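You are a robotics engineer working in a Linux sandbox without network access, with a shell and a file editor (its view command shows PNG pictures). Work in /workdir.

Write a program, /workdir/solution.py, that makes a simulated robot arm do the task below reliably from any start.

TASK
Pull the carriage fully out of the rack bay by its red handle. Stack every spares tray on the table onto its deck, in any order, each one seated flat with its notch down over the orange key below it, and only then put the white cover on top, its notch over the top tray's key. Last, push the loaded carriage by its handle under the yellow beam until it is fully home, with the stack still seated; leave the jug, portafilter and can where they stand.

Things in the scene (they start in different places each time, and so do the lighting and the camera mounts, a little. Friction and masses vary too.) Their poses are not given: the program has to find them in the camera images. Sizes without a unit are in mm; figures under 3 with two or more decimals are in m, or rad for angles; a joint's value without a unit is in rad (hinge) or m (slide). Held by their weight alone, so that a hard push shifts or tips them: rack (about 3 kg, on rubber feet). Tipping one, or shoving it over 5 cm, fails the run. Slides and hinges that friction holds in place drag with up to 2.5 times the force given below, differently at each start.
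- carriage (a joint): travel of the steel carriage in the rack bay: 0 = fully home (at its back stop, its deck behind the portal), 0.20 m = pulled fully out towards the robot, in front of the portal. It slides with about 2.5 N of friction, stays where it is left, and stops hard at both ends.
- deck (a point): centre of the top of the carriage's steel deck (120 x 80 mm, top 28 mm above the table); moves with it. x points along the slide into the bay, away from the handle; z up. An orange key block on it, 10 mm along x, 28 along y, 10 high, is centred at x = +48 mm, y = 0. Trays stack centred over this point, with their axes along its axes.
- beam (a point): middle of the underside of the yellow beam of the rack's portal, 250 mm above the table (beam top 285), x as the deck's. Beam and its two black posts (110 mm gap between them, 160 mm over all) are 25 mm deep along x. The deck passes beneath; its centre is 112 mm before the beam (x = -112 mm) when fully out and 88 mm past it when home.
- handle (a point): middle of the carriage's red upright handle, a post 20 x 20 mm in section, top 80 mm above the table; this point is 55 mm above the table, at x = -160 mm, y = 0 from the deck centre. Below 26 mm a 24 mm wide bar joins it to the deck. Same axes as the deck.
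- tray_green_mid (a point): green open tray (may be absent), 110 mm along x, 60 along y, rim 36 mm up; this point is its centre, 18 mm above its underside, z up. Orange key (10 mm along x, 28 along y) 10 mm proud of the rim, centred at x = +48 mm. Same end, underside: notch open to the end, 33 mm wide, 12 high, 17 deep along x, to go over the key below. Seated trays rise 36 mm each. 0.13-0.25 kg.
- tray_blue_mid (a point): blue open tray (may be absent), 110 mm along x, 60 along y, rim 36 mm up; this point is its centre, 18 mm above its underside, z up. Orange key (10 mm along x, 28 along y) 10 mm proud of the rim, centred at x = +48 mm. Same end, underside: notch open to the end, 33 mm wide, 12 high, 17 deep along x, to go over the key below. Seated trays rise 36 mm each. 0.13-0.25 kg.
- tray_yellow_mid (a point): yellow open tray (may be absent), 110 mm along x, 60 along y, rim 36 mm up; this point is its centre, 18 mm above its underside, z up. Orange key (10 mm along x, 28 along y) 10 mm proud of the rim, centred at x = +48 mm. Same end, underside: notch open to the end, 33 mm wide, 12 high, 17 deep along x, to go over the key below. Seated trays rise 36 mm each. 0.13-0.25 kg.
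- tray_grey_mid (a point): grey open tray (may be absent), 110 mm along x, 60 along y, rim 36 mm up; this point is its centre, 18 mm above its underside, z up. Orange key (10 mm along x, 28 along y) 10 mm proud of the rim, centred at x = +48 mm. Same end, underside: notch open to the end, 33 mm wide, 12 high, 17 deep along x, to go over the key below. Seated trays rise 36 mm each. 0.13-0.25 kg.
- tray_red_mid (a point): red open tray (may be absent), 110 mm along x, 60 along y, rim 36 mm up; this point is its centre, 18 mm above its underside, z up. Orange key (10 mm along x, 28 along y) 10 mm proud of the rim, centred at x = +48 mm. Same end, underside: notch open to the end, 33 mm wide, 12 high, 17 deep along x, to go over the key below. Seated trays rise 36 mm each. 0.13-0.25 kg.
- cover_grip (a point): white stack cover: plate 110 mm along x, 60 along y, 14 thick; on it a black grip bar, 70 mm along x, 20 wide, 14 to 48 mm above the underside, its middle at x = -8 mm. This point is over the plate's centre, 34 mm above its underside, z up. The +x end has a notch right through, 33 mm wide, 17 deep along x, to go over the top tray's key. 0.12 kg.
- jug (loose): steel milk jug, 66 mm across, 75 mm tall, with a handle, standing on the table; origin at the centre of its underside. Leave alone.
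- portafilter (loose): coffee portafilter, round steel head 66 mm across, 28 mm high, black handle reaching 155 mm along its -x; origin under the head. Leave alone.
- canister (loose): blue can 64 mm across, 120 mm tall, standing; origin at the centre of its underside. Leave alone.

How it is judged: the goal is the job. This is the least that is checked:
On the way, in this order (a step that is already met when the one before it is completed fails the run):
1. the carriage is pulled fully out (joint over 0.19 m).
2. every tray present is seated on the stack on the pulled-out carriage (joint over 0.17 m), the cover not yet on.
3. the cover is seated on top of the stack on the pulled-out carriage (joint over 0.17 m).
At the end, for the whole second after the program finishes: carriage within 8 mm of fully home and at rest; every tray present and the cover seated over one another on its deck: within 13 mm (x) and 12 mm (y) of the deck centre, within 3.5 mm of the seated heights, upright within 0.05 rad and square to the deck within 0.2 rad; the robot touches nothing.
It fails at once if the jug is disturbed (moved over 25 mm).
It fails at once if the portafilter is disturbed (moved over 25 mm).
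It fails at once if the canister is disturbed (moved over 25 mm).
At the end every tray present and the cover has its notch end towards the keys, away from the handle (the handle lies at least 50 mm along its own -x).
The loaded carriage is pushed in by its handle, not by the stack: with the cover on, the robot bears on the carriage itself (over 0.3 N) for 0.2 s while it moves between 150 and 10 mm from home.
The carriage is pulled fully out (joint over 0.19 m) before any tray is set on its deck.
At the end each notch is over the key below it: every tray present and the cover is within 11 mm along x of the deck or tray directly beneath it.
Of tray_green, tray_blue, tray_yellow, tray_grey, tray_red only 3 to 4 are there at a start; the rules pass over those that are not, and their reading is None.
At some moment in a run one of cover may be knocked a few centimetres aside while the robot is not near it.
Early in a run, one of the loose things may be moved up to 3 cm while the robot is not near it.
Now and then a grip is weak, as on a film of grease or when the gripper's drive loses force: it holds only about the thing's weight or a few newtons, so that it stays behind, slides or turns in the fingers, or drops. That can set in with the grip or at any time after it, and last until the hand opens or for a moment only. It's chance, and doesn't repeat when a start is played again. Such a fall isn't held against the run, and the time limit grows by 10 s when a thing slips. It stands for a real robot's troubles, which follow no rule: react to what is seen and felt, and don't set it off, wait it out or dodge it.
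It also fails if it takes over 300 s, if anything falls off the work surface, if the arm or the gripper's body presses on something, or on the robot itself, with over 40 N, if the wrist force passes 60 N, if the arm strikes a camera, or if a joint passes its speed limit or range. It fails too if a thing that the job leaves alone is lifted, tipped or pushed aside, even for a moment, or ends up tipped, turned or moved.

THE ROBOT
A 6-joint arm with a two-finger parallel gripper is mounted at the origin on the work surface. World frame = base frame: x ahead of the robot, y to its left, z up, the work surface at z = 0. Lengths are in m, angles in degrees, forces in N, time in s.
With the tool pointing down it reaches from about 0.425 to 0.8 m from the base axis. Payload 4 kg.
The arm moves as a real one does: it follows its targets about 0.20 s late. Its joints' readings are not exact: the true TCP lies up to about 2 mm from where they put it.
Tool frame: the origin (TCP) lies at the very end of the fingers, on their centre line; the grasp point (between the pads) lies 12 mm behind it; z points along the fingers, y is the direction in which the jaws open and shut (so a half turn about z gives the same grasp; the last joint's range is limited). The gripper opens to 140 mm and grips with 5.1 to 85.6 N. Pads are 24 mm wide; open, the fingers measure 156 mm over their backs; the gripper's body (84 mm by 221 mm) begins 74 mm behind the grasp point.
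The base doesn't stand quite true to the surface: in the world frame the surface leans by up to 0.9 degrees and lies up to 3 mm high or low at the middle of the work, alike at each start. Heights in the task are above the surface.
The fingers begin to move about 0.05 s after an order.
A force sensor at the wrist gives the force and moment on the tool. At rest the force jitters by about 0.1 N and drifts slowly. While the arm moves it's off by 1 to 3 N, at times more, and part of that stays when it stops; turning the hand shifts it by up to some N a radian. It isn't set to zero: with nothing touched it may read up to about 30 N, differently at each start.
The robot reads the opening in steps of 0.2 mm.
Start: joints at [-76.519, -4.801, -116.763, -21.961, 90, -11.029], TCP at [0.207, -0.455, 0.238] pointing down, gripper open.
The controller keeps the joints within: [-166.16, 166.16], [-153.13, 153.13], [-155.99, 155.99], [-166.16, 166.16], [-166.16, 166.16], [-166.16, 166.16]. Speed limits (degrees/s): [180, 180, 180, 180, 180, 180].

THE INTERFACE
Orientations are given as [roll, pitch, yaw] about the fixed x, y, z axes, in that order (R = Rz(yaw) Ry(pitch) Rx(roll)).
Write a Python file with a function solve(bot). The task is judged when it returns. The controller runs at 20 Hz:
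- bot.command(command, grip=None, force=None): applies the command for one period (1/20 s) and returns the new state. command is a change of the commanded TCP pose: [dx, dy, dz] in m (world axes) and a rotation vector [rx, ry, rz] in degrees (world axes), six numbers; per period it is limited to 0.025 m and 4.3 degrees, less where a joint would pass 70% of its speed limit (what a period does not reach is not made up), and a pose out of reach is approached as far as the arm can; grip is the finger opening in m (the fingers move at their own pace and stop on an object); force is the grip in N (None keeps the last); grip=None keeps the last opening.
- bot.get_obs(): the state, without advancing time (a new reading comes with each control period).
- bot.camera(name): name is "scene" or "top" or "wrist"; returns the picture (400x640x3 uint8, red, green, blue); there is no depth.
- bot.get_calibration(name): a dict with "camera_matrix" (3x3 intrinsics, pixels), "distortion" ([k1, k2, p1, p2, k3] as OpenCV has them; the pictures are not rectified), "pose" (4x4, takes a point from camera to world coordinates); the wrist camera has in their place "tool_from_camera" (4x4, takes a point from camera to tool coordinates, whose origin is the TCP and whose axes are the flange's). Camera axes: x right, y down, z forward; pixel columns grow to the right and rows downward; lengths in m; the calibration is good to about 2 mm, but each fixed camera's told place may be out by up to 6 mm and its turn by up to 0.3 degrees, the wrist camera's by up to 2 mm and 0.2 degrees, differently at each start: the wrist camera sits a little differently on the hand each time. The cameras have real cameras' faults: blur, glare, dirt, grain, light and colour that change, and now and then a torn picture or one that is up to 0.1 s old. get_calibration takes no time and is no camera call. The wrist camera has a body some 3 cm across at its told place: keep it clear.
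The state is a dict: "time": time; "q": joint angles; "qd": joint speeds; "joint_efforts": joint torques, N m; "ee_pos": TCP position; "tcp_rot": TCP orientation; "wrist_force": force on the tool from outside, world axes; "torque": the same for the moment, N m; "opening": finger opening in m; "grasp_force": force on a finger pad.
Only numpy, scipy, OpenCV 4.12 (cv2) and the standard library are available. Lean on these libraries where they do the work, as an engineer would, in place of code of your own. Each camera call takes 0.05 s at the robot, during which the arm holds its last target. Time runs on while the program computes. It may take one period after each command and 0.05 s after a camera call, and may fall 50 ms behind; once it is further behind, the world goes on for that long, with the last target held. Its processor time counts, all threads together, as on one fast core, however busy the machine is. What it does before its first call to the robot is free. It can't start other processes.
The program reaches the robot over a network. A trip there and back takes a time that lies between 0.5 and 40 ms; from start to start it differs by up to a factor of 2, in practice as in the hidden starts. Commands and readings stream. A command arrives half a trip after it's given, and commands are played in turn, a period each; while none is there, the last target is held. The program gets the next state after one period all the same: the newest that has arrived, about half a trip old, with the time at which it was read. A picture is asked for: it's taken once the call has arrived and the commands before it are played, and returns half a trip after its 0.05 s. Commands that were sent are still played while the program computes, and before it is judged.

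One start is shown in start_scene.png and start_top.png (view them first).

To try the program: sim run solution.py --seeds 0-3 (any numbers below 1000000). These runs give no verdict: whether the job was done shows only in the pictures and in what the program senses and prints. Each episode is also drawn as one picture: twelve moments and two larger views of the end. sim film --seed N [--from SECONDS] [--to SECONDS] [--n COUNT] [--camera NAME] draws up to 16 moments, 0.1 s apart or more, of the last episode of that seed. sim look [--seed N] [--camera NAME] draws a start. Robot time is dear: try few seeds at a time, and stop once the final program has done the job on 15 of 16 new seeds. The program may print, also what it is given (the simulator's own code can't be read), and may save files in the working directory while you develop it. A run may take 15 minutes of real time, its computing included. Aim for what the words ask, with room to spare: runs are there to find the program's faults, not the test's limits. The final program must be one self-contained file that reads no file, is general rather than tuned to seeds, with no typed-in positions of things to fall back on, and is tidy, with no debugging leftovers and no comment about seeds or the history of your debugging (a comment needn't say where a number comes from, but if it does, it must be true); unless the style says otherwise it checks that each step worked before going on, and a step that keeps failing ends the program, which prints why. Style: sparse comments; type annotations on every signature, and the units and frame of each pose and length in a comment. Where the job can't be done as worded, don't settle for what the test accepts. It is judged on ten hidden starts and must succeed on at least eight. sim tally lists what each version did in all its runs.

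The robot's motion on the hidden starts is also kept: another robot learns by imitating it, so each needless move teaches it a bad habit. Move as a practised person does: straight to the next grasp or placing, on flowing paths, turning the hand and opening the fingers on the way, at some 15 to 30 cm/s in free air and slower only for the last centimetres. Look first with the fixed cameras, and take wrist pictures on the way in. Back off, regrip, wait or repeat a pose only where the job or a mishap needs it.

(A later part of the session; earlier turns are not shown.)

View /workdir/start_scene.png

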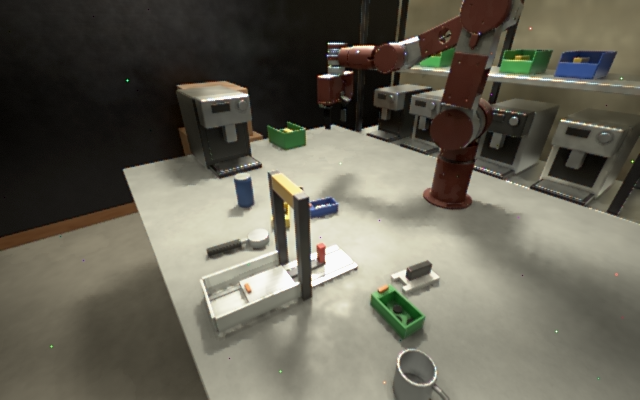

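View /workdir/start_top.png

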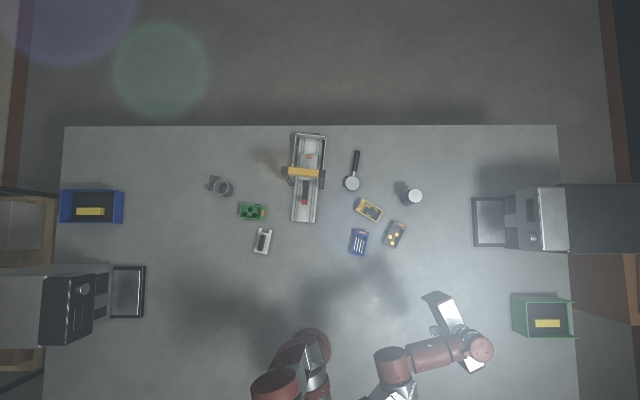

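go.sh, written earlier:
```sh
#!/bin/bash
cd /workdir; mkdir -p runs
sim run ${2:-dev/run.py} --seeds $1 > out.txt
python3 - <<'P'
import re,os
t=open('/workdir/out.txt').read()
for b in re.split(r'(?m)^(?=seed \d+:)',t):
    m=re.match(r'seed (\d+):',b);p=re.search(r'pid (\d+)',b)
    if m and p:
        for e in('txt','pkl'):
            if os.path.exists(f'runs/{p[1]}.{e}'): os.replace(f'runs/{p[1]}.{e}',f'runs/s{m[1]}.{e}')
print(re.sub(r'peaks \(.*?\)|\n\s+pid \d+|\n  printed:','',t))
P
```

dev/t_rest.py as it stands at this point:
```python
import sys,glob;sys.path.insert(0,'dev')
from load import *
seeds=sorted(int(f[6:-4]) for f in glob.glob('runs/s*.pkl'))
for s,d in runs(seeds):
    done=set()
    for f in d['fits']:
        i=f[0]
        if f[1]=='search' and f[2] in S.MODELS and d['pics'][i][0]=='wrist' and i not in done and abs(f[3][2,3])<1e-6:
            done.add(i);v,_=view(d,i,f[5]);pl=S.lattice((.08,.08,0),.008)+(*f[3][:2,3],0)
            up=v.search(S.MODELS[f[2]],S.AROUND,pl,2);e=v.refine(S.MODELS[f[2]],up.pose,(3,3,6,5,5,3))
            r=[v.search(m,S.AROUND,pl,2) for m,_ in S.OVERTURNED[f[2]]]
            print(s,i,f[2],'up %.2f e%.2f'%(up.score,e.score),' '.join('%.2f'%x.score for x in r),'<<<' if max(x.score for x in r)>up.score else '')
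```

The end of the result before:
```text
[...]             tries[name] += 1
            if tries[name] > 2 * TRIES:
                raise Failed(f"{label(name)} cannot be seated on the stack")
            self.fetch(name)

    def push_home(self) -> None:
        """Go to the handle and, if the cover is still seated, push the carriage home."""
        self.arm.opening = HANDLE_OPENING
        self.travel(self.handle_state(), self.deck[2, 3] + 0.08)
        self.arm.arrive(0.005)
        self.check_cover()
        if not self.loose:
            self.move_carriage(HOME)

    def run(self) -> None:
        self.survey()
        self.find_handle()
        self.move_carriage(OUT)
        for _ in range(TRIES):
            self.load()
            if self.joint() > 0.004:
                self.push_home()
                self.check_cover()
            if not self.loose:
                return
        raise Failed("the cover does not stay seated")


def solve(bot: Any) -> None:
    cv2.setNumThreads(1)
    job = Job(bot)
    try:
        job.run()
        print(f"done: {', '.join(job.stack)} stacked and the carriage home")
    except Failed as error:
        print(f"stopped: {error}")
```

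```bash
cd /workdir && sim film --seed 211 --from 42 --to 49 --n 12 --camera top; cat dev/go.sh; ls dev; cat dev/cfg.json
```

```text
picture: /workdir/pics/part_5_211.png
#!/bin/bash
cd /workdir; mkdir -p runs
sim run ${2:-dev/run.py} --seeds $1 > out.txt
python3 - <<'P'
import re,os
t=open('/workdir/out.txt').read()
for b in re.split(r'(?m)^(?=seed \d+:)',t):
    m=re.match(r'seed (\d+):',b);p=re.search(r'pid (\d+)',b)
    if m and p:
        for e in('txt','pkl'):
            if os.path.exists(f'runs/{p[1]}.{e}'): os.replace(f'runs/{p[1]}.{e}',f'runs/s{m[1]}.{e}')
print(re.sub(r'peaks \(.*?\)|\n\s+pid \d+|\n  printed:','',t))
P
a1.py
a2.py
a3.py
a4.py
a5.py
a6.py
a7.py
cfg.json
cfg2.json
det.py
e1.py
e10.py
e11.py
e12.py
e13.py
e14.py
e15.py
e16.py
e17.py
e18.py
e19.py
e2.py
e20.py
e21.py
e22.py
e23.py
e24.py
e3.py
e4.py
e5.py
e6.py
e7.py
e8.py
e9.py
ed.py
ends.py
explore.py
films.py
go.sh
inject.py
kin.py
load.py
part1.py
part2.py
prof.py
rect.py
run.py
show.py
snap.py
surv.py
t1.py
t2.py
t3.py
t4.py
t_ast.py
t_at.py
t_at2.py
t_cov.py
t_cov2.py
t_cv.py
t_cv2.py
t_cv3.py
t_faint.py
t_held.py
t_key.py
t_mask.py
t_rest.py
t_route.py
t_surv.py
t_surv2.py
t_top.py
tr.py
v3.py
v4.py
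v5.py
vis.py
{"retreat":1}
```

View /workdir/pics/part_5_211.png

```bash
cd /workdir && cat dev/run.py; cat dev/t_cv3.py; cat dev/load.py; cat dev/show.py; ls runs | head -100
```

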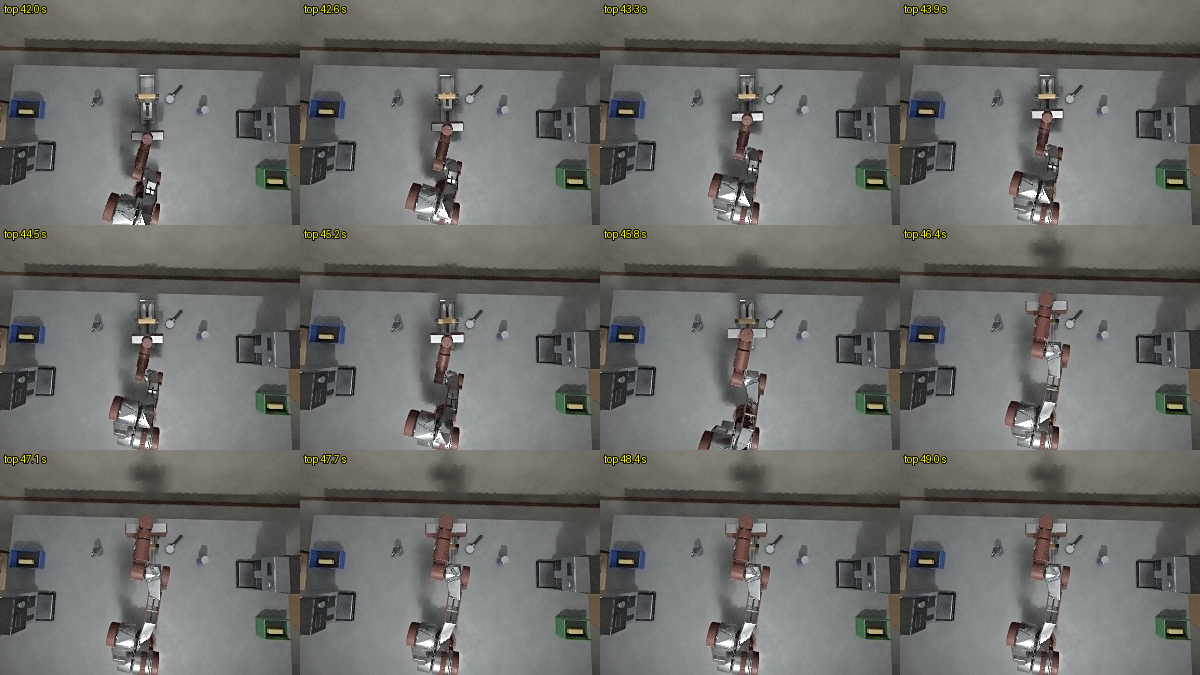

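```text
import sys,os,pickle,time,traceback
sys.path.insert(0,'/workdir')
import numpy as np, solution as S
class Rec:
    def __init__(s,b): s.b=b;s.log=[];s.pics=[];s.ev=[];s.job=None
    def command(s,c,grip=None,force=None):
        o=s.b.command(c,grip=grip,force=force);s.log.append((np.array(c),grip,o,s.job.arm.target.copy()));return o
    def get_obs(s): return s.b.get_obs()
    def get_calibration(s,n): return s.b.get_calibration(n)
    def camera(s,n):
        a=s.b.get_obs();im=s.b.camera(n);s.pics.append((n,im,a,s.b.get_obs(),s.job.mount.copy()));return im
def desc(r):
    if isinstance(r,S.Fit): return f'[{r.score:.2f}] '+desc(r.pose)
    if isinstance(r,np.ndarray) and r.shape==(4,4): return '(%.1f %.1f %.1f | r%.1f p%.1f y%.2f)'%(*r[:3,3]*1e3,*S.Rotation.from_matrix(r[:3,:3]).as_euler('xyz',degrees=True))
    if isinstance(r,np.ndarray): return str(r.round(3))
    if isinstance(r,tuple): return ', '.join(map(desc,r))
    if isinstance(r,float): return '%.4f'%r
    return str(r)[:60]
def solve(bot):
    R=(globals().get('WRAP') or Rec)(bot);lines=[];fits=[]
    def now(): return R.log[-1][2]['time'] if R.log else 0
    def hook(cls,n):
        f=getattr(cls,n)
        def g(self,*a,**k):
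            if n=='survey': R.job=self
            t=time.process_time();r=f(self,*a,**k)
            if cls is S.View:
                nm=[k for k,v in {**S.MODELS,'carriage':S.CARRIAGE,'portal':S.PORTAL,'can':S.CAN,'deck':S.DECK}.items() if v is a[0]] or ['cover']
                fits.append((len(R.pics)-1,n,nm[0] if nm else '?',r.pose,r.score,self.projection,a[1] if n=='refine' else None))
                lines.append(f'{now():6.2f}     pic{len(R.pics)-1} {n} {nm} {desc(r)} {time.process_time()-t:.3f}s')
            else: lines.append(f'{now():6.2f} {n} {[desc(x) for x in a if isinstance(x,(str,int))]} -> {desc(r)}'+(f' deck {desc(self.deck)} j {self.joint():.4f} mount {self.mount[1,3]*1e3:.2f}' if n in('slide','find_handle','survey') else '')+(f' seat {desc(self.seat())} hand {desc(self.arm.frame)}' if n=='lower' else ''))
            return r
        setattr(cls,n,g)
    for n in ('search','refine','settle'): hook(S.View,n)
    for n,f in list(vars(S.Job).items()):
        if callable(f) and n not in('__init__','blocks','joint','handle_state','comply','reachable_yaw','wrist_view','top_view','free_places','place_state','has_room','is_lifted','can_stack','rails','grasp_state','run','fixed_view','seat'): hook(S.Job,n)
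    def pr(*a): lines.append(f'{now():6.2f} PRINT '+' '.join(map(str,a)));print(f'{now():.1f}',*a)
    S.print=pr
    try: S.solve(R)
    except Exception: pr(traceback.format_exc())
    finally:
        pid=os.getpid();print('pid',pid)
        open(f'/workdir/runs/{pid}.txt','w').write('\n'.join(lines)+'\n')
        end={n:bot.camera(n) for n in('scene','top','wrist')}
        pickle.dump(dict(log=R.log,pics=R.pics,fits=fits,end=end,cal={n:bot.get_calibration(n) for n in('scene','top','wrist')}),open(f'/workdir/runs/{pid}.pkl','wb'))
exec(open('dev/t_cv.py').read().split("for n,i,v,g in V")[0])
base=2*o(-5,55,30,14)[:2]+bar
variants={'B':variants['B'],
'D':S.Model(P,base+pr(7)+[(38,-16,38,16,0),(38,-30,38,30,14),(27,-8,27,8,14)],0),
'E':S.Model(P,base+pr(7)+[(38,-16,38,16,0),(38,-30,38,30,14)]+2*[(27,-8,27,8,14)]+o(38,55,16.5,7)[:2],0)}
for n,i,v,g in V:
    if v.dark or n[0]=='a': continue
    out=[]
    for k,m in variants.items():
        sl=(3,.6,3,.3,2,.3);g=S.pose((0,0,-.022))
        def best(st): return max((S.Fit(f.pose,f.score-40*max(f.pose[2,3]+.02,0)-.008*abs(S.pitch_of(f.pose))) for f in (v.align(m,s@g,sl) for s in st)),key=lambda f:f.score)
        a=best([S.pose((x,0,z)) for x,z in((0,0),(.002,0),(-.002,0),(0,-.003))])
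        b=best([S.pose((0,0,z),pitch=p) for z in(0,-.007,-.014) for p in(-12,-6,6,12,18)])
        out.append(k+' '+' '.join('%.2f(%4.1f %5.1f %5.1f)'%(f.score,f.pose[0,3]*1e3,f.pose[2,3]*1e3,S.pitch_of(f.pose)) for f in(a,b)))
    print(n,i,' | '.join(out))
import sys,pickle,glob;sys.path.insert(0,'/workdir')
import numpy as np,cv2,solution as S
cv2.setNumThreads(1)
M={**S.MODELS,'carriage':S.CARRIAGE}
def view(d,i,proj,rows=302):
    c=d['cal']['wrist'];K=c['camera_matrix'];im=cv2.undistort(cv2.medianBlur(d['pics'][i][1],3),K,c['distortion'])
    cam=np.linalg.inv(np.vstack([np.linalg.inv(K)@proj,[0,0,0,1]]))
    return S.View(im,K,cam,rows),im
def eul(p): return S.Rotation.from_matrix(p[:3,:3]).as_euler('xyz',degrees=True)
def runs(seeds):
    for s in seeds: yield s,pickle.load(open(f'runs/s{s}.pkl','rb'))
import sys,pickle;sys.path.insert(0,'/workdir')
import numpy as np,cv2,solution as S
d=pickle.load(open(f'runs/s{sys.argv[1]}.pkl','rb'));c=d['cal']['wrist']
ids=[int(a) for a in sys.argv[2:]] or [i for i,p in enumerate(d['pics']) if p[0]=='wrist'];B=[]
M={**S.MODELS,'carriage':S.CARRIAGE,'deck':S.DECK}
for i in ids:
    n,im,a,b,_=d['pics'][i]
    if n=='wrist': im=cv2.undistort(im,c['camera_matrix'],c['distortion'])
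    im=np.clip(im*(110/np.median(im[:300])),0,255).astype('u1')[...,::-1].copy()
    fs=[f for f in d['fits'] if f[0]==i and f[2] in M]
    for f in fs[-1:]:
        r=S.apply(f[5]@f[3],M[f[2]].edges[:,::3]).reshape(-1,3)
        for u in r[:,:2]/r[:,2:]: cv2.circle(im,tuple(u.round().astype(int)),0,(255,0,255),-1)
    if len(ids)>6: im=im[:320,160:480].copy()
    cv2.putText(im,f'{i} t{a["time"]:.1f} '+' '.join(f'{f[4]:.2f}' for f in fs),(5,15),0,.5,(0,255,255),1);B.append(im)
w=6 if len(ids)>6 else 3
while len(B)%w: B.append(B[0]*0)
cv2.imwrite('m.png',np.vstack([np.hstack(B[i:i+w]) for i in range(0,len(B),w)]))
s1.pkl
s1.txt
s11.pkl
s11.txt
s20.pkl
s20.txt
s21.pkl
s21.txt
s211.pkl
s211.txt
s22.pkl
s22.txt
s23.pkl
s23.txt
s3.pkl
s3.txt
s30.pkl
s30.txt
s31.pkl
s31.txt
s32.pkl
s32.txt
s33.pkl
s33.txt
s4.pkl
s4.txt
s6.pkl
s6.txt
s8.pkl
s8.txt
s9.pkl
s9.txt
```

```bash
cd /workdir && dev/go.sh 211 && tail -25 runs/s211.txt; grep -B2 "check_cover" runs/s*.txt | grep search | cut -c1-140
```

```text
seed 211: ran (49.23 s, 1.97 s of it while the program computed)
  : {'wrist_N': 20.71, 'joint_speed': 0.61}
    44.2 the cover does not look seated any more
    46.7 done: blue, grey, red, green, cover stacked and the carriage home
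seed 211 drawn, picture: /workdir/pics/film_80_211.png
1 run

 46.70     pic31 search ['cover'] [0.55] (798.3 -95.2 0.0 | r0.0 p0.0 y-177.30) 0.068s
 46.70     pic31 refine ['cover'] [0.60] (792.9 -100.5 0.4 | r12.1 p5.9 y-177.55) 0.008s
 46.70     pic31 settle ['cover'] [1.12] (792.9 -100.5 0.4 | r12.1 p5.9 y-177.55) 0.008s
 46.70     pic31 refine ['cover'] [0.32] (785.1 -101.5 -2.2 | r8.9 p0.6 y8.82) 0.008s
 46.70     pic31 settle ['cover'] [0.43] (785.1 -101.5 -2.2 | r8.9 p0.6 y8.82) 0.012s
 46.70     pic31 search ['cover'] [0.61] (797.3 39.9 172.5 | r0.0 p0.0 y4.00) 0.023s
 46.70     pic31 refine ['cover'] [0.40] (798.1 38.7 197.7 | r0.5 p-6.6 y3.38) 0.008s
 46.70     pic31 settle ['cover'] [0.99] (798.1 38.7 197.7 | r0.5 p-6.6 y3.38) 0.012s
 46.70     pic31 refine ['cover'] [0.72] (795.4 28.3 169.3 | r0.5 p3.8 y-178.87) 0.012s
 46.70     pic31 settle ['cover'] [0.62] (795.4 28.3 169.3 | r0.5 p3.8 y-178.87) 0.012s
 46.70     pic31 search ['cover'] [0.57] (813.3 -94.2 0.0 | r0.0 p0.0 y1.30) 0.068s
 46.70     pic31 refine ['cover'] [0.52] (815.7 -99.9 -3.6 | r-11.1 p-0.0 y2.04) 0.008s
 46.70     pic31 settle ['cover'] [1.05] (815.7 -99.9 -3.6 | r-11.1 p-0.0 y2.04) 0.012s
 46.70     pic31 refine ['cover'] [0.56] (822.2 -85.5 -16.5 | r-3.2 p1.2 y-174.44) 0.008s
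 46.70     pic31 settle ['cover'] [0.61] (822.2 -85.5 -16.5 | r-3.2 p1.2 y-174.44) 0.012s
 46.70     pic31 search ['cover'] [0.59] (782.3 38.9 172.5 | r0.0 p0.0 y-177.40) 0.024s
 46.70     pic31 refine ['cover'] [0.36] (782.5 38.4 204.0 | r-2.1 p4.0 y-176.02) 0.008s
 46.70     pic31 settle ['cover'] [0.94] (782.5 38.4 204.0 | r-2.1 p4.0 y-176.02) 0.012s
 46.70     pic31 refine ['cover'] [0.60] (768.4 27.6 175.7 | r-0.0 p-0.4 y0.19) 0.008s
 46.70     pic31 settle ['cover'] [0.64] (768.4 27.6 175.7 | r-0.0 p-0.4 y0.19) 0.012s
 46.70 see_astray ['cover'] -> [1.36] (798.8 2.1 170.1 | r-0.0 p1.5 y2.46)
 46.70 locate ['cover'] -> None
 46.70 fetch ['cover'] -> None
 46.70 load [] -> None
 46.70 PRINT done: blue, grey, red, green, cover stacked and the carriage home
runs/s1.txt- 41.21     pic26 search ['cover'] [0.94] (599.9 29.3 173.3 | r0.0 p0.0 y6.43) 0.004s
runs/s20.txt- 45.91     pic28 search ['cover'] [0.96] (595.3 0.9 138.4 | r0.0 p0.0 y2.60) 0.003s
runs/s20.txt- 49.25     pic30 search ['cover'] [0.90] (796.6 2.5 138.4 | r0.0 p0.0 y2.53) 0.004s
runs/s211.txt- 40.88     pic26 search ['cover'] [0.88] (599.1 -5.2 171.9 | r0.0 p0.0 y1.25) 0.007s
runs/s22.txt- 87.03     pic43 search ['cover'] [0.89] (597.4 -17.6 172.7 | r0.0 p0.0 y5.67) 0.004s
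runs/s22.txt- 90.26     pic45 search ['cover'] [0.86] (790.0 -10.8 172.7 | r0.0 p0.0 y7.38) 0.004s
runs/s23.txt- 68.02     pic35 search ['cover'] [0.94] (605.1 12.2 138.1 | r0.0 p0.0 y-6.44) 0.007s
runs/s23.txt- 71.52     pic37 search ['cover'] [0.92] (798.6 -11.5 138.1 | r0.0 p0.0 y-7.80) 0.004s
runs/s3.txt- 40.38     pic26 search ['cover'] [0.96] (577.6 -12.9 172.7 | r0.0 p0.0 y2.86) 0.007s
runs/s30.txt- 36.77     pic24 search ['cover'] [0.94] (591.3 -2.1 135.7 | r0.0 p0.0 y1.76) 0.008s
runs/s30.txt- 40.00     pic26 search ['cover'] [0.91] (790.6 3.9 135.7 | r0.0 p0.0 y0.35) 0.004s
runs/s31.txt- 40.37     pic28 search ['cover'] [0.97] (610.2 -25.9 172.0 | r0.0 p0.0 y1.00) 0.004s
runs/s31.txt- 43.64     pic30 search ['cover'] [0.84] (809.9 -28.9 172.0 | r0.0 p0.0 y1.00) 0.008s
runs/s32.txt- 46.28     pic29 search ['cover'] [0.89] (590.0 5.5 137.3 | r0.0 p0.0 y-1.60) 0.004s
runs/s32.txt- 49.62     pic31 search ['cover'] [0.87] (786.9 -4.5 137.3 | r0.0 p0.0 y-1.61) 0.004s
runs/s33.txt- 35.38     pic23 search ['cover'] [0.93] (596.8 7.5 135.6 | r0.0 p0.0 y-4.12) 0.004s
runs/s33.txt- 38.71     pic25 search ['cover'] [0.90] (797.3 -7.8 135.6 | r0.0 p0.0 y-5.43) 0.007s
runs/s8.txt- 34.50     pic22 search ['cover'] [0.95] (594.0 31.3 136.5 | r0.0 p0.0 y5.12) 0.004s
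```

```bash
cd /workdir && grep -n "pic2[6-9]\|pic30\|slide\|check_cover" runs/s211.txt | cut -c1-200; cat > dev/t_bar.py <<'E'
exec(open('dev/load.py').read())
import re,os
B=[]
for f in sorted(glob.glob('runs/s*.pkl')):
    d=pickle.load(open(f,'rb'));txt=open(f[:-3]+'txt').read().split('\n')
    for i,l in enumerate(txt):
        if 'check_cover' in l or 'does not look seated any' in l:
            m=re.search(r'pic(\d+) search .*\[([\d.-]+)\] \(([\d.-]+) ([\d.-]+) ([\d.-]+)',txt[i-1])
            if not m: continue
            k=int(m[1]);im=d['pics'][k][1];c=d['cal']['top']
            p=np.array([float(m[j]) for j in(3,4,5)])/1e3+(0,0,.04)
            r=c['camera_matrix']@(np.linalg.inv(c['pose'])@np.r_[p,1])[:3];u,v=(r[:2]/r[2]).astype(int)
            cr=cv2.resize(im[v-30:v+30,u-30:u+30,::-1],None,fx=4,fy=4,interpolation=cv2.INTER_CUBIC)
            cv2.putText(cr,f'{os.path.basename(f)[:-4]} {m[2]}',(3,14),0,.5,(0,255,255),1);B.append(cr)
while len(B)%7:B.append(B[0]*0)
cv2.imwrite('m.png',np.vstack([np.hstack(B[i:i+7]) for i in range(0,len(B),7)]))
E
python3 dev/t_bar.py
```

View /workdir/m.png

```text
26:  7.85 slide ['-1'] -> True deck (600.1 -6.1 28.0 | r0.0 p0.0 y2.55) j 0.2000 mount 0.36
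125: 40.88     pic26 search ['cover'] [0.88] (599.1 -5.2 171.9 | r0.0 p0.0 y1.25) 0.007s
126: 40.88 check_cover [] -> None
127: 44.21     pic27 search ['carriage'] [0.90] (799.8 2.8 28.0 | r0.0 p0.0 y2.55) 0.007s
128: 44.21     pic27 refine ['carriage'] [0.83] (800.4 1.9 28.1 | r0.1 p-0.4 y2.07) 0.011s
130: 44.21 slide ['1'] -> True deck (800.3 2.9 28.0 | r0.0 p0.0 y2.52) j -0.0000 mount -0.40
133: 44.21     pic28 search ['cover'] [0.85] (783.3 1.8 171.9 | r0.0 p0.0 y2.52) 0.004s
134: 44.21     pic29 search ['cover'] [0.86] (783.3 2.8 171.9 | r0.0 p0.0 y5.12) 0.008s
135: 44.21     pic30 search ['cover'] [0.85] (783.3 2.8 171.9 | r0.0 p0.0 y5.12) 0.004s
138: 44.21 check_cover [] -> None
```

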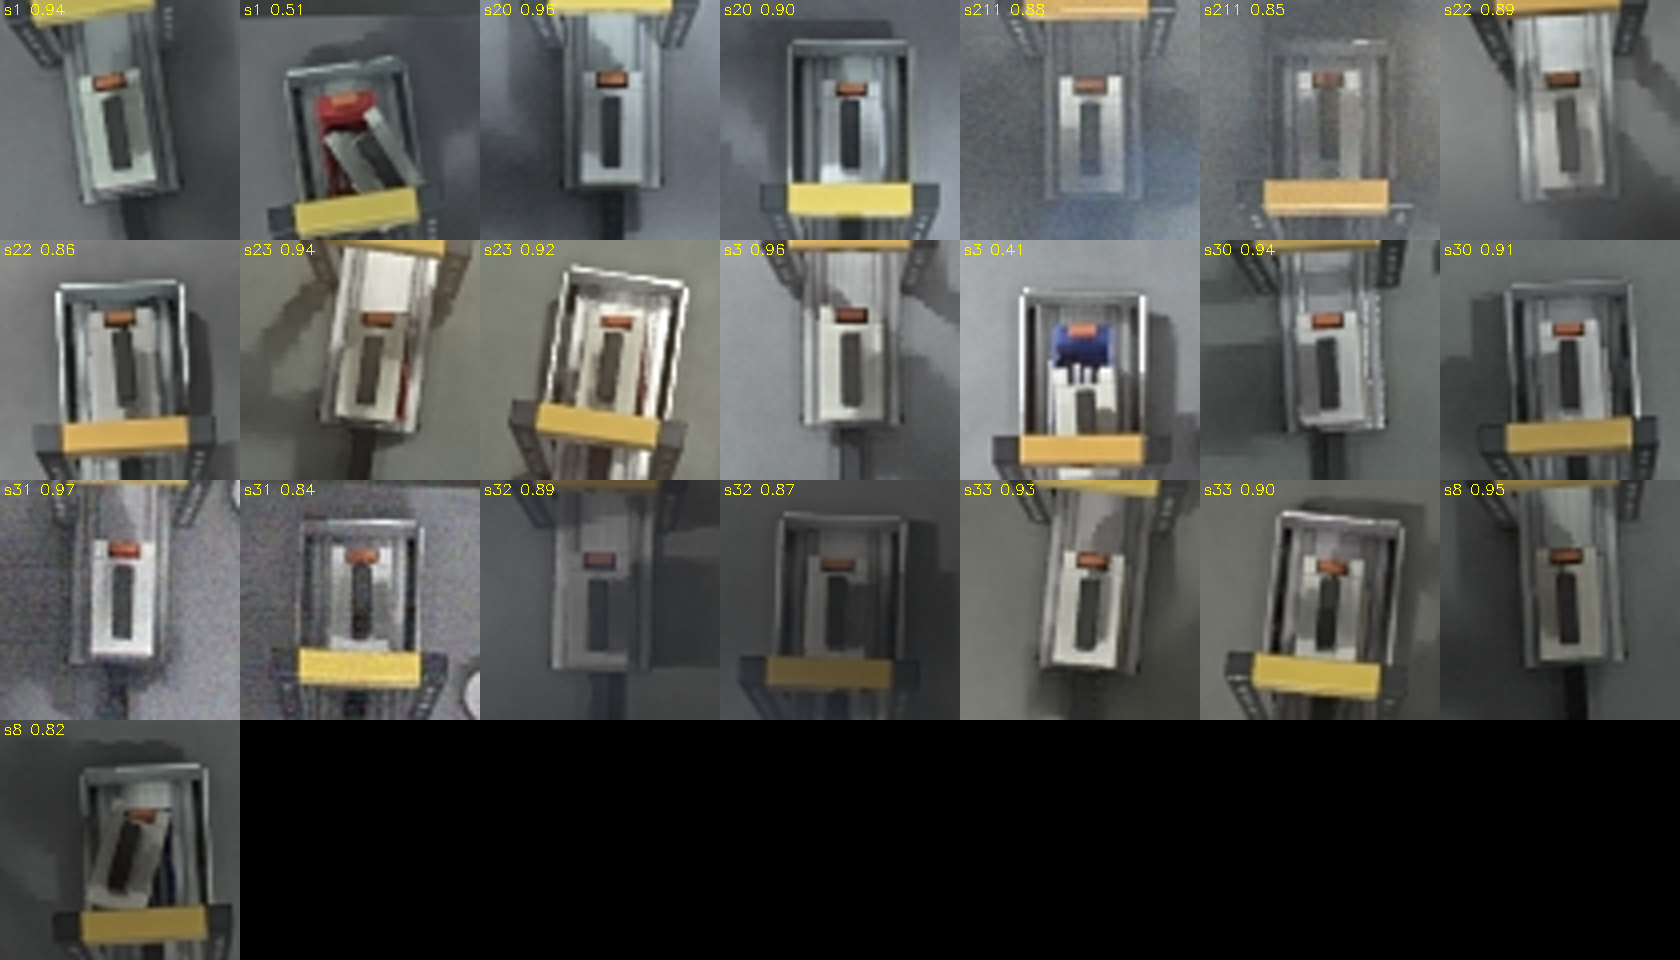

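```bash
cd /workdir && cat > dev/t_bar2.py <<'E'
exec(open('dev/load.py').read())
import re,os
MM={'bar':S.COVER_BAR,
'bar+ends':S.Model([(0,0,110,34,14,S.WHITE),(46.5,0,17,33,14,(.7,.7,.7)),(-8,0,70,20,44,S.BLACK)],(),0),
'plate':S.Model([(0,0,90,40,14,S.WHITE),(46.5,0,17,33,14,(.7,.7,.7)),(-8,0,70,20,44,S.BLACK)],(),0)}
for f in sorted(glob.glob('runs/s*.pkl')):
    d=pickle.load(open(f,'rb'));txt=open(f[:-3]+'txt').read().split('\n');deck=None
    for i,l in enumerate(txt):
        m=re.search(r'slide .* deck \(([\d.-]+) ([\d.-]+) ([\d.-]+) .* y([\d.-]+)\)',l)
        if m: deck=[float(x) for x in m.groups()]
        if 'check_cover' in l or 'does not look seated any' in l:
            m=re.search(r'pic(\d+) search .*\[([\d.-]+)\] \(([\d.-]+) ([\d.-]+) ([\d.-]+)',txt[i-1])
            if not m: continue
            k=int(m[1]);im=d['pics'][k][1];c=d['cal']['top']
            pr=[x for x in d['fits'] if x[0]==k][-1][5];K=np.array(c['camera_matrix'])
            cam=np.linalg.inv(np.vstack([np.linalg.inv(K)@pr,[0,0,0,1]]))
            v=S.View(im,K,cam)
            seat=S.pose((deck[0]/1e3,deck[1]/1e3,float(m[5])/1e3),deck[3])@S.pose((-.002,0,0))
            out=[]
            for n,mod in MM.items():
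                r=[]
                for dx in(0,-.03,-.02,.02,.03):
                    s=seat@S.pose((dx,0,0));ft=v.polish(mod,s);r.append('%.2f'%ft.score)
                    if dx==0: e=np.linalg.inv(s)@ft.pose;r[-1]+='(%3.0f %2.0f %3.0f)'%(e[0,3]*1e3,e[1,3]*1e3,S.yaw_of(e))
                out.append(' '.join(r))
            print('%5s'%os.path.basename(f)[:-4],m[2],' | '.join(out))
E
python3 dev/t_bar2.py
```

```text
   s1 0.94 0.94(  0  1  -1) 0.20 0.53 0.79 0.75 | 0.79(  4  1  -0) 0.16 0.31 0.65 0.57 | 0.81(  1  2  -0) 0.32 0.51 0.68 0.63
   s1 0.51 0.49(  7 -9  11) 0.11 0.20 0.47 0.42 | 0.32(  7 -9  11) 0.17 0.20 0.31 0.30 | 0.33(  7 -9  11) 0.14 0.18 0.34 0.33
  s20 0.96 0.96(  2  2   1) 0.29 0.38 0.74 0.69 | 0.79(  5  1  -1) 0.25 0.25 0.64 0.57 | 0.86(  3  2  -1) 0.37 0.44 0.67 0.64
  s20 0.90 0.90(  1  1   1) 0.63 0.75 0.86 0.77 | 0.82(  5  1   1) 0.44 0.65 0.76 0.61 | 0.80(  6  1   1) 0.55 0.65 0.74 0.68
 s211 0.88 0.88(  1  1  -1) 0.48 0.58 0.71 0.61 | 0.66(  4  1  -1) 0.38 0.43 0.53 0.46 | 0.71(  4  2  -1) 0.42 0.49 0.59 0.55
 s211 0.85 0.82( -8 -1  -1) 0.79 0.85 0.79 0.69 | 0.64( -5  0  -1) 0.58 0.62 0.56 0.53 | 0.64(  1 -0  -0) 0.57 0.59 0.60 0.58
  s22 0.89 0.89(  2 -1   3) 0.41 0.53 0.70 0.70 | 0.64(  5 -2   1) 0.31 0.31 0.53 0.55 | 0.72(  4 -1   1) 0.41 0.42 0.54 0.57
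  s22 0.86 0.86( -5 -3   4) 0.77 0.84 0.78 0.68 | 0.72( -4 -4   4) 0.55 0.66 0.62 0.58 | 0.73( -0 -3   4) 0.60 0.66 0.68 0.66
  s23 0.94 0.94( -1  2   0) 0.32 0.50 0.68 0.68 | 0.66(  1  2   0) 0.25 0.28 0.48 0.48 | 0.76( -1  3   0) 0.37 0.50 0.50 0.50
  s23 0.92 0.92( -4  1  -1) 0.77 0.86 0.80 0.75 | 0.77( -0  1  -1) 0.50 0.69 0.54 0.50 | 0.78(  1  1  -1) 0.62 0.72 0.60 0.60
   s3 0.96 0.96(  0  2   1) 0.37 0.41 0.63 0.64 | 0.72(  3  1  -1) 0.34 0.32 0.49 0.49 | 0.82(  1  1   1) 0.40 0.40 0.55 0.55
   s3 0.41 0.41(  8 -8 -11) 0.60 0.53 0.39 0.39 | 0.33( -8 -5  -5) 0.42 0.42 0.30 0.29 | 0.35(  8 -8 -11) 0.47 0.47 0.36 0.32
  s30 0.94 0.94(  0  1  -1) 0.28 0.45 0.69 0.68 | 0.81(  3  2  -1) 0.26 0.32 0.57 0.50 | 0.82(  1  1  -1) 0.36 0.45 0.61 0.58
  s30 0.91 0.91(  0  1  -1) 0.68 0.79 0.82 0.72 | 0.81(  1  1  -1) 0.48 0.65 0.69 0.54 | 0.80(  1  2  -1) 0.56 0.65 0.71 0.61
  s31 0.97 0.97( -2 -1   1) 0.27 0.63 0.75 0.71 | 0.81(  2 -2   0) 0.21 0.40 0.65 0.58 | 0.87(  0 -1   1) 0.37 0.59 0.71 0.68
  s31 0.84 0.84( -3 -3   1) 0.66 0.76 0.73 0.62 | 0.72( -5 -3   1) 0.55 0.66 0.61 0.45 | 0.70( -4 -3   3) 0.55 0.64 0.68 0.55
  s32 0.89 0.89( -1 -0   1) 0.26 0.47 0.69 0.69 | 0.72(  1  0   4) 0.22 0.31 0.43 0.43 | 0.69( -0  1   1) 0.32 0.41 0.47 0.47
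  s32 0.87 0.87( -2 -0   1) 0.60 0.71 0.81 0.75 | 0.69(  3  1   1) 0.42 0.54 0.57 0.48 | 0.66(  3  0   1) 0.48 0.53 0.57 0.52
  s33 0.93 0.93( -2  1  -1) 0.20 0.41 0.74 0.71 | 0.69(  3  1   0) 0.19 0.27 0.59 0.52 | 0.81( -1  2   1) 0.30 0.45 0.64 0.62
  s33 0.90 0.90( -0  1   0) 0.70 0.79 0.79 0.72 | 0.80(  2  1  -1) 0.51 0.68 0.69 0.51 | 0.78(  1  2   0) 0.61 0.67 0.69 0.60
   s8 0.95 0.95(  0  1  -0) 0.31 0.42 0.75 0.75 | 0.77(  4  2  -0) 0.26 0.23 0.62 0.58 | 0.85(  1  2  -0) 0.36 0.47 0.68 0.67
   s8 0.82 0.31(  9  7 -11) 0.22 0.21 0.57 0.62 | 0.19( -9 -7  11) 0.14 0.22 0.29 0.33 | 0.11( -9 -7  11) 0.19 0.15 0.26 0.31
```

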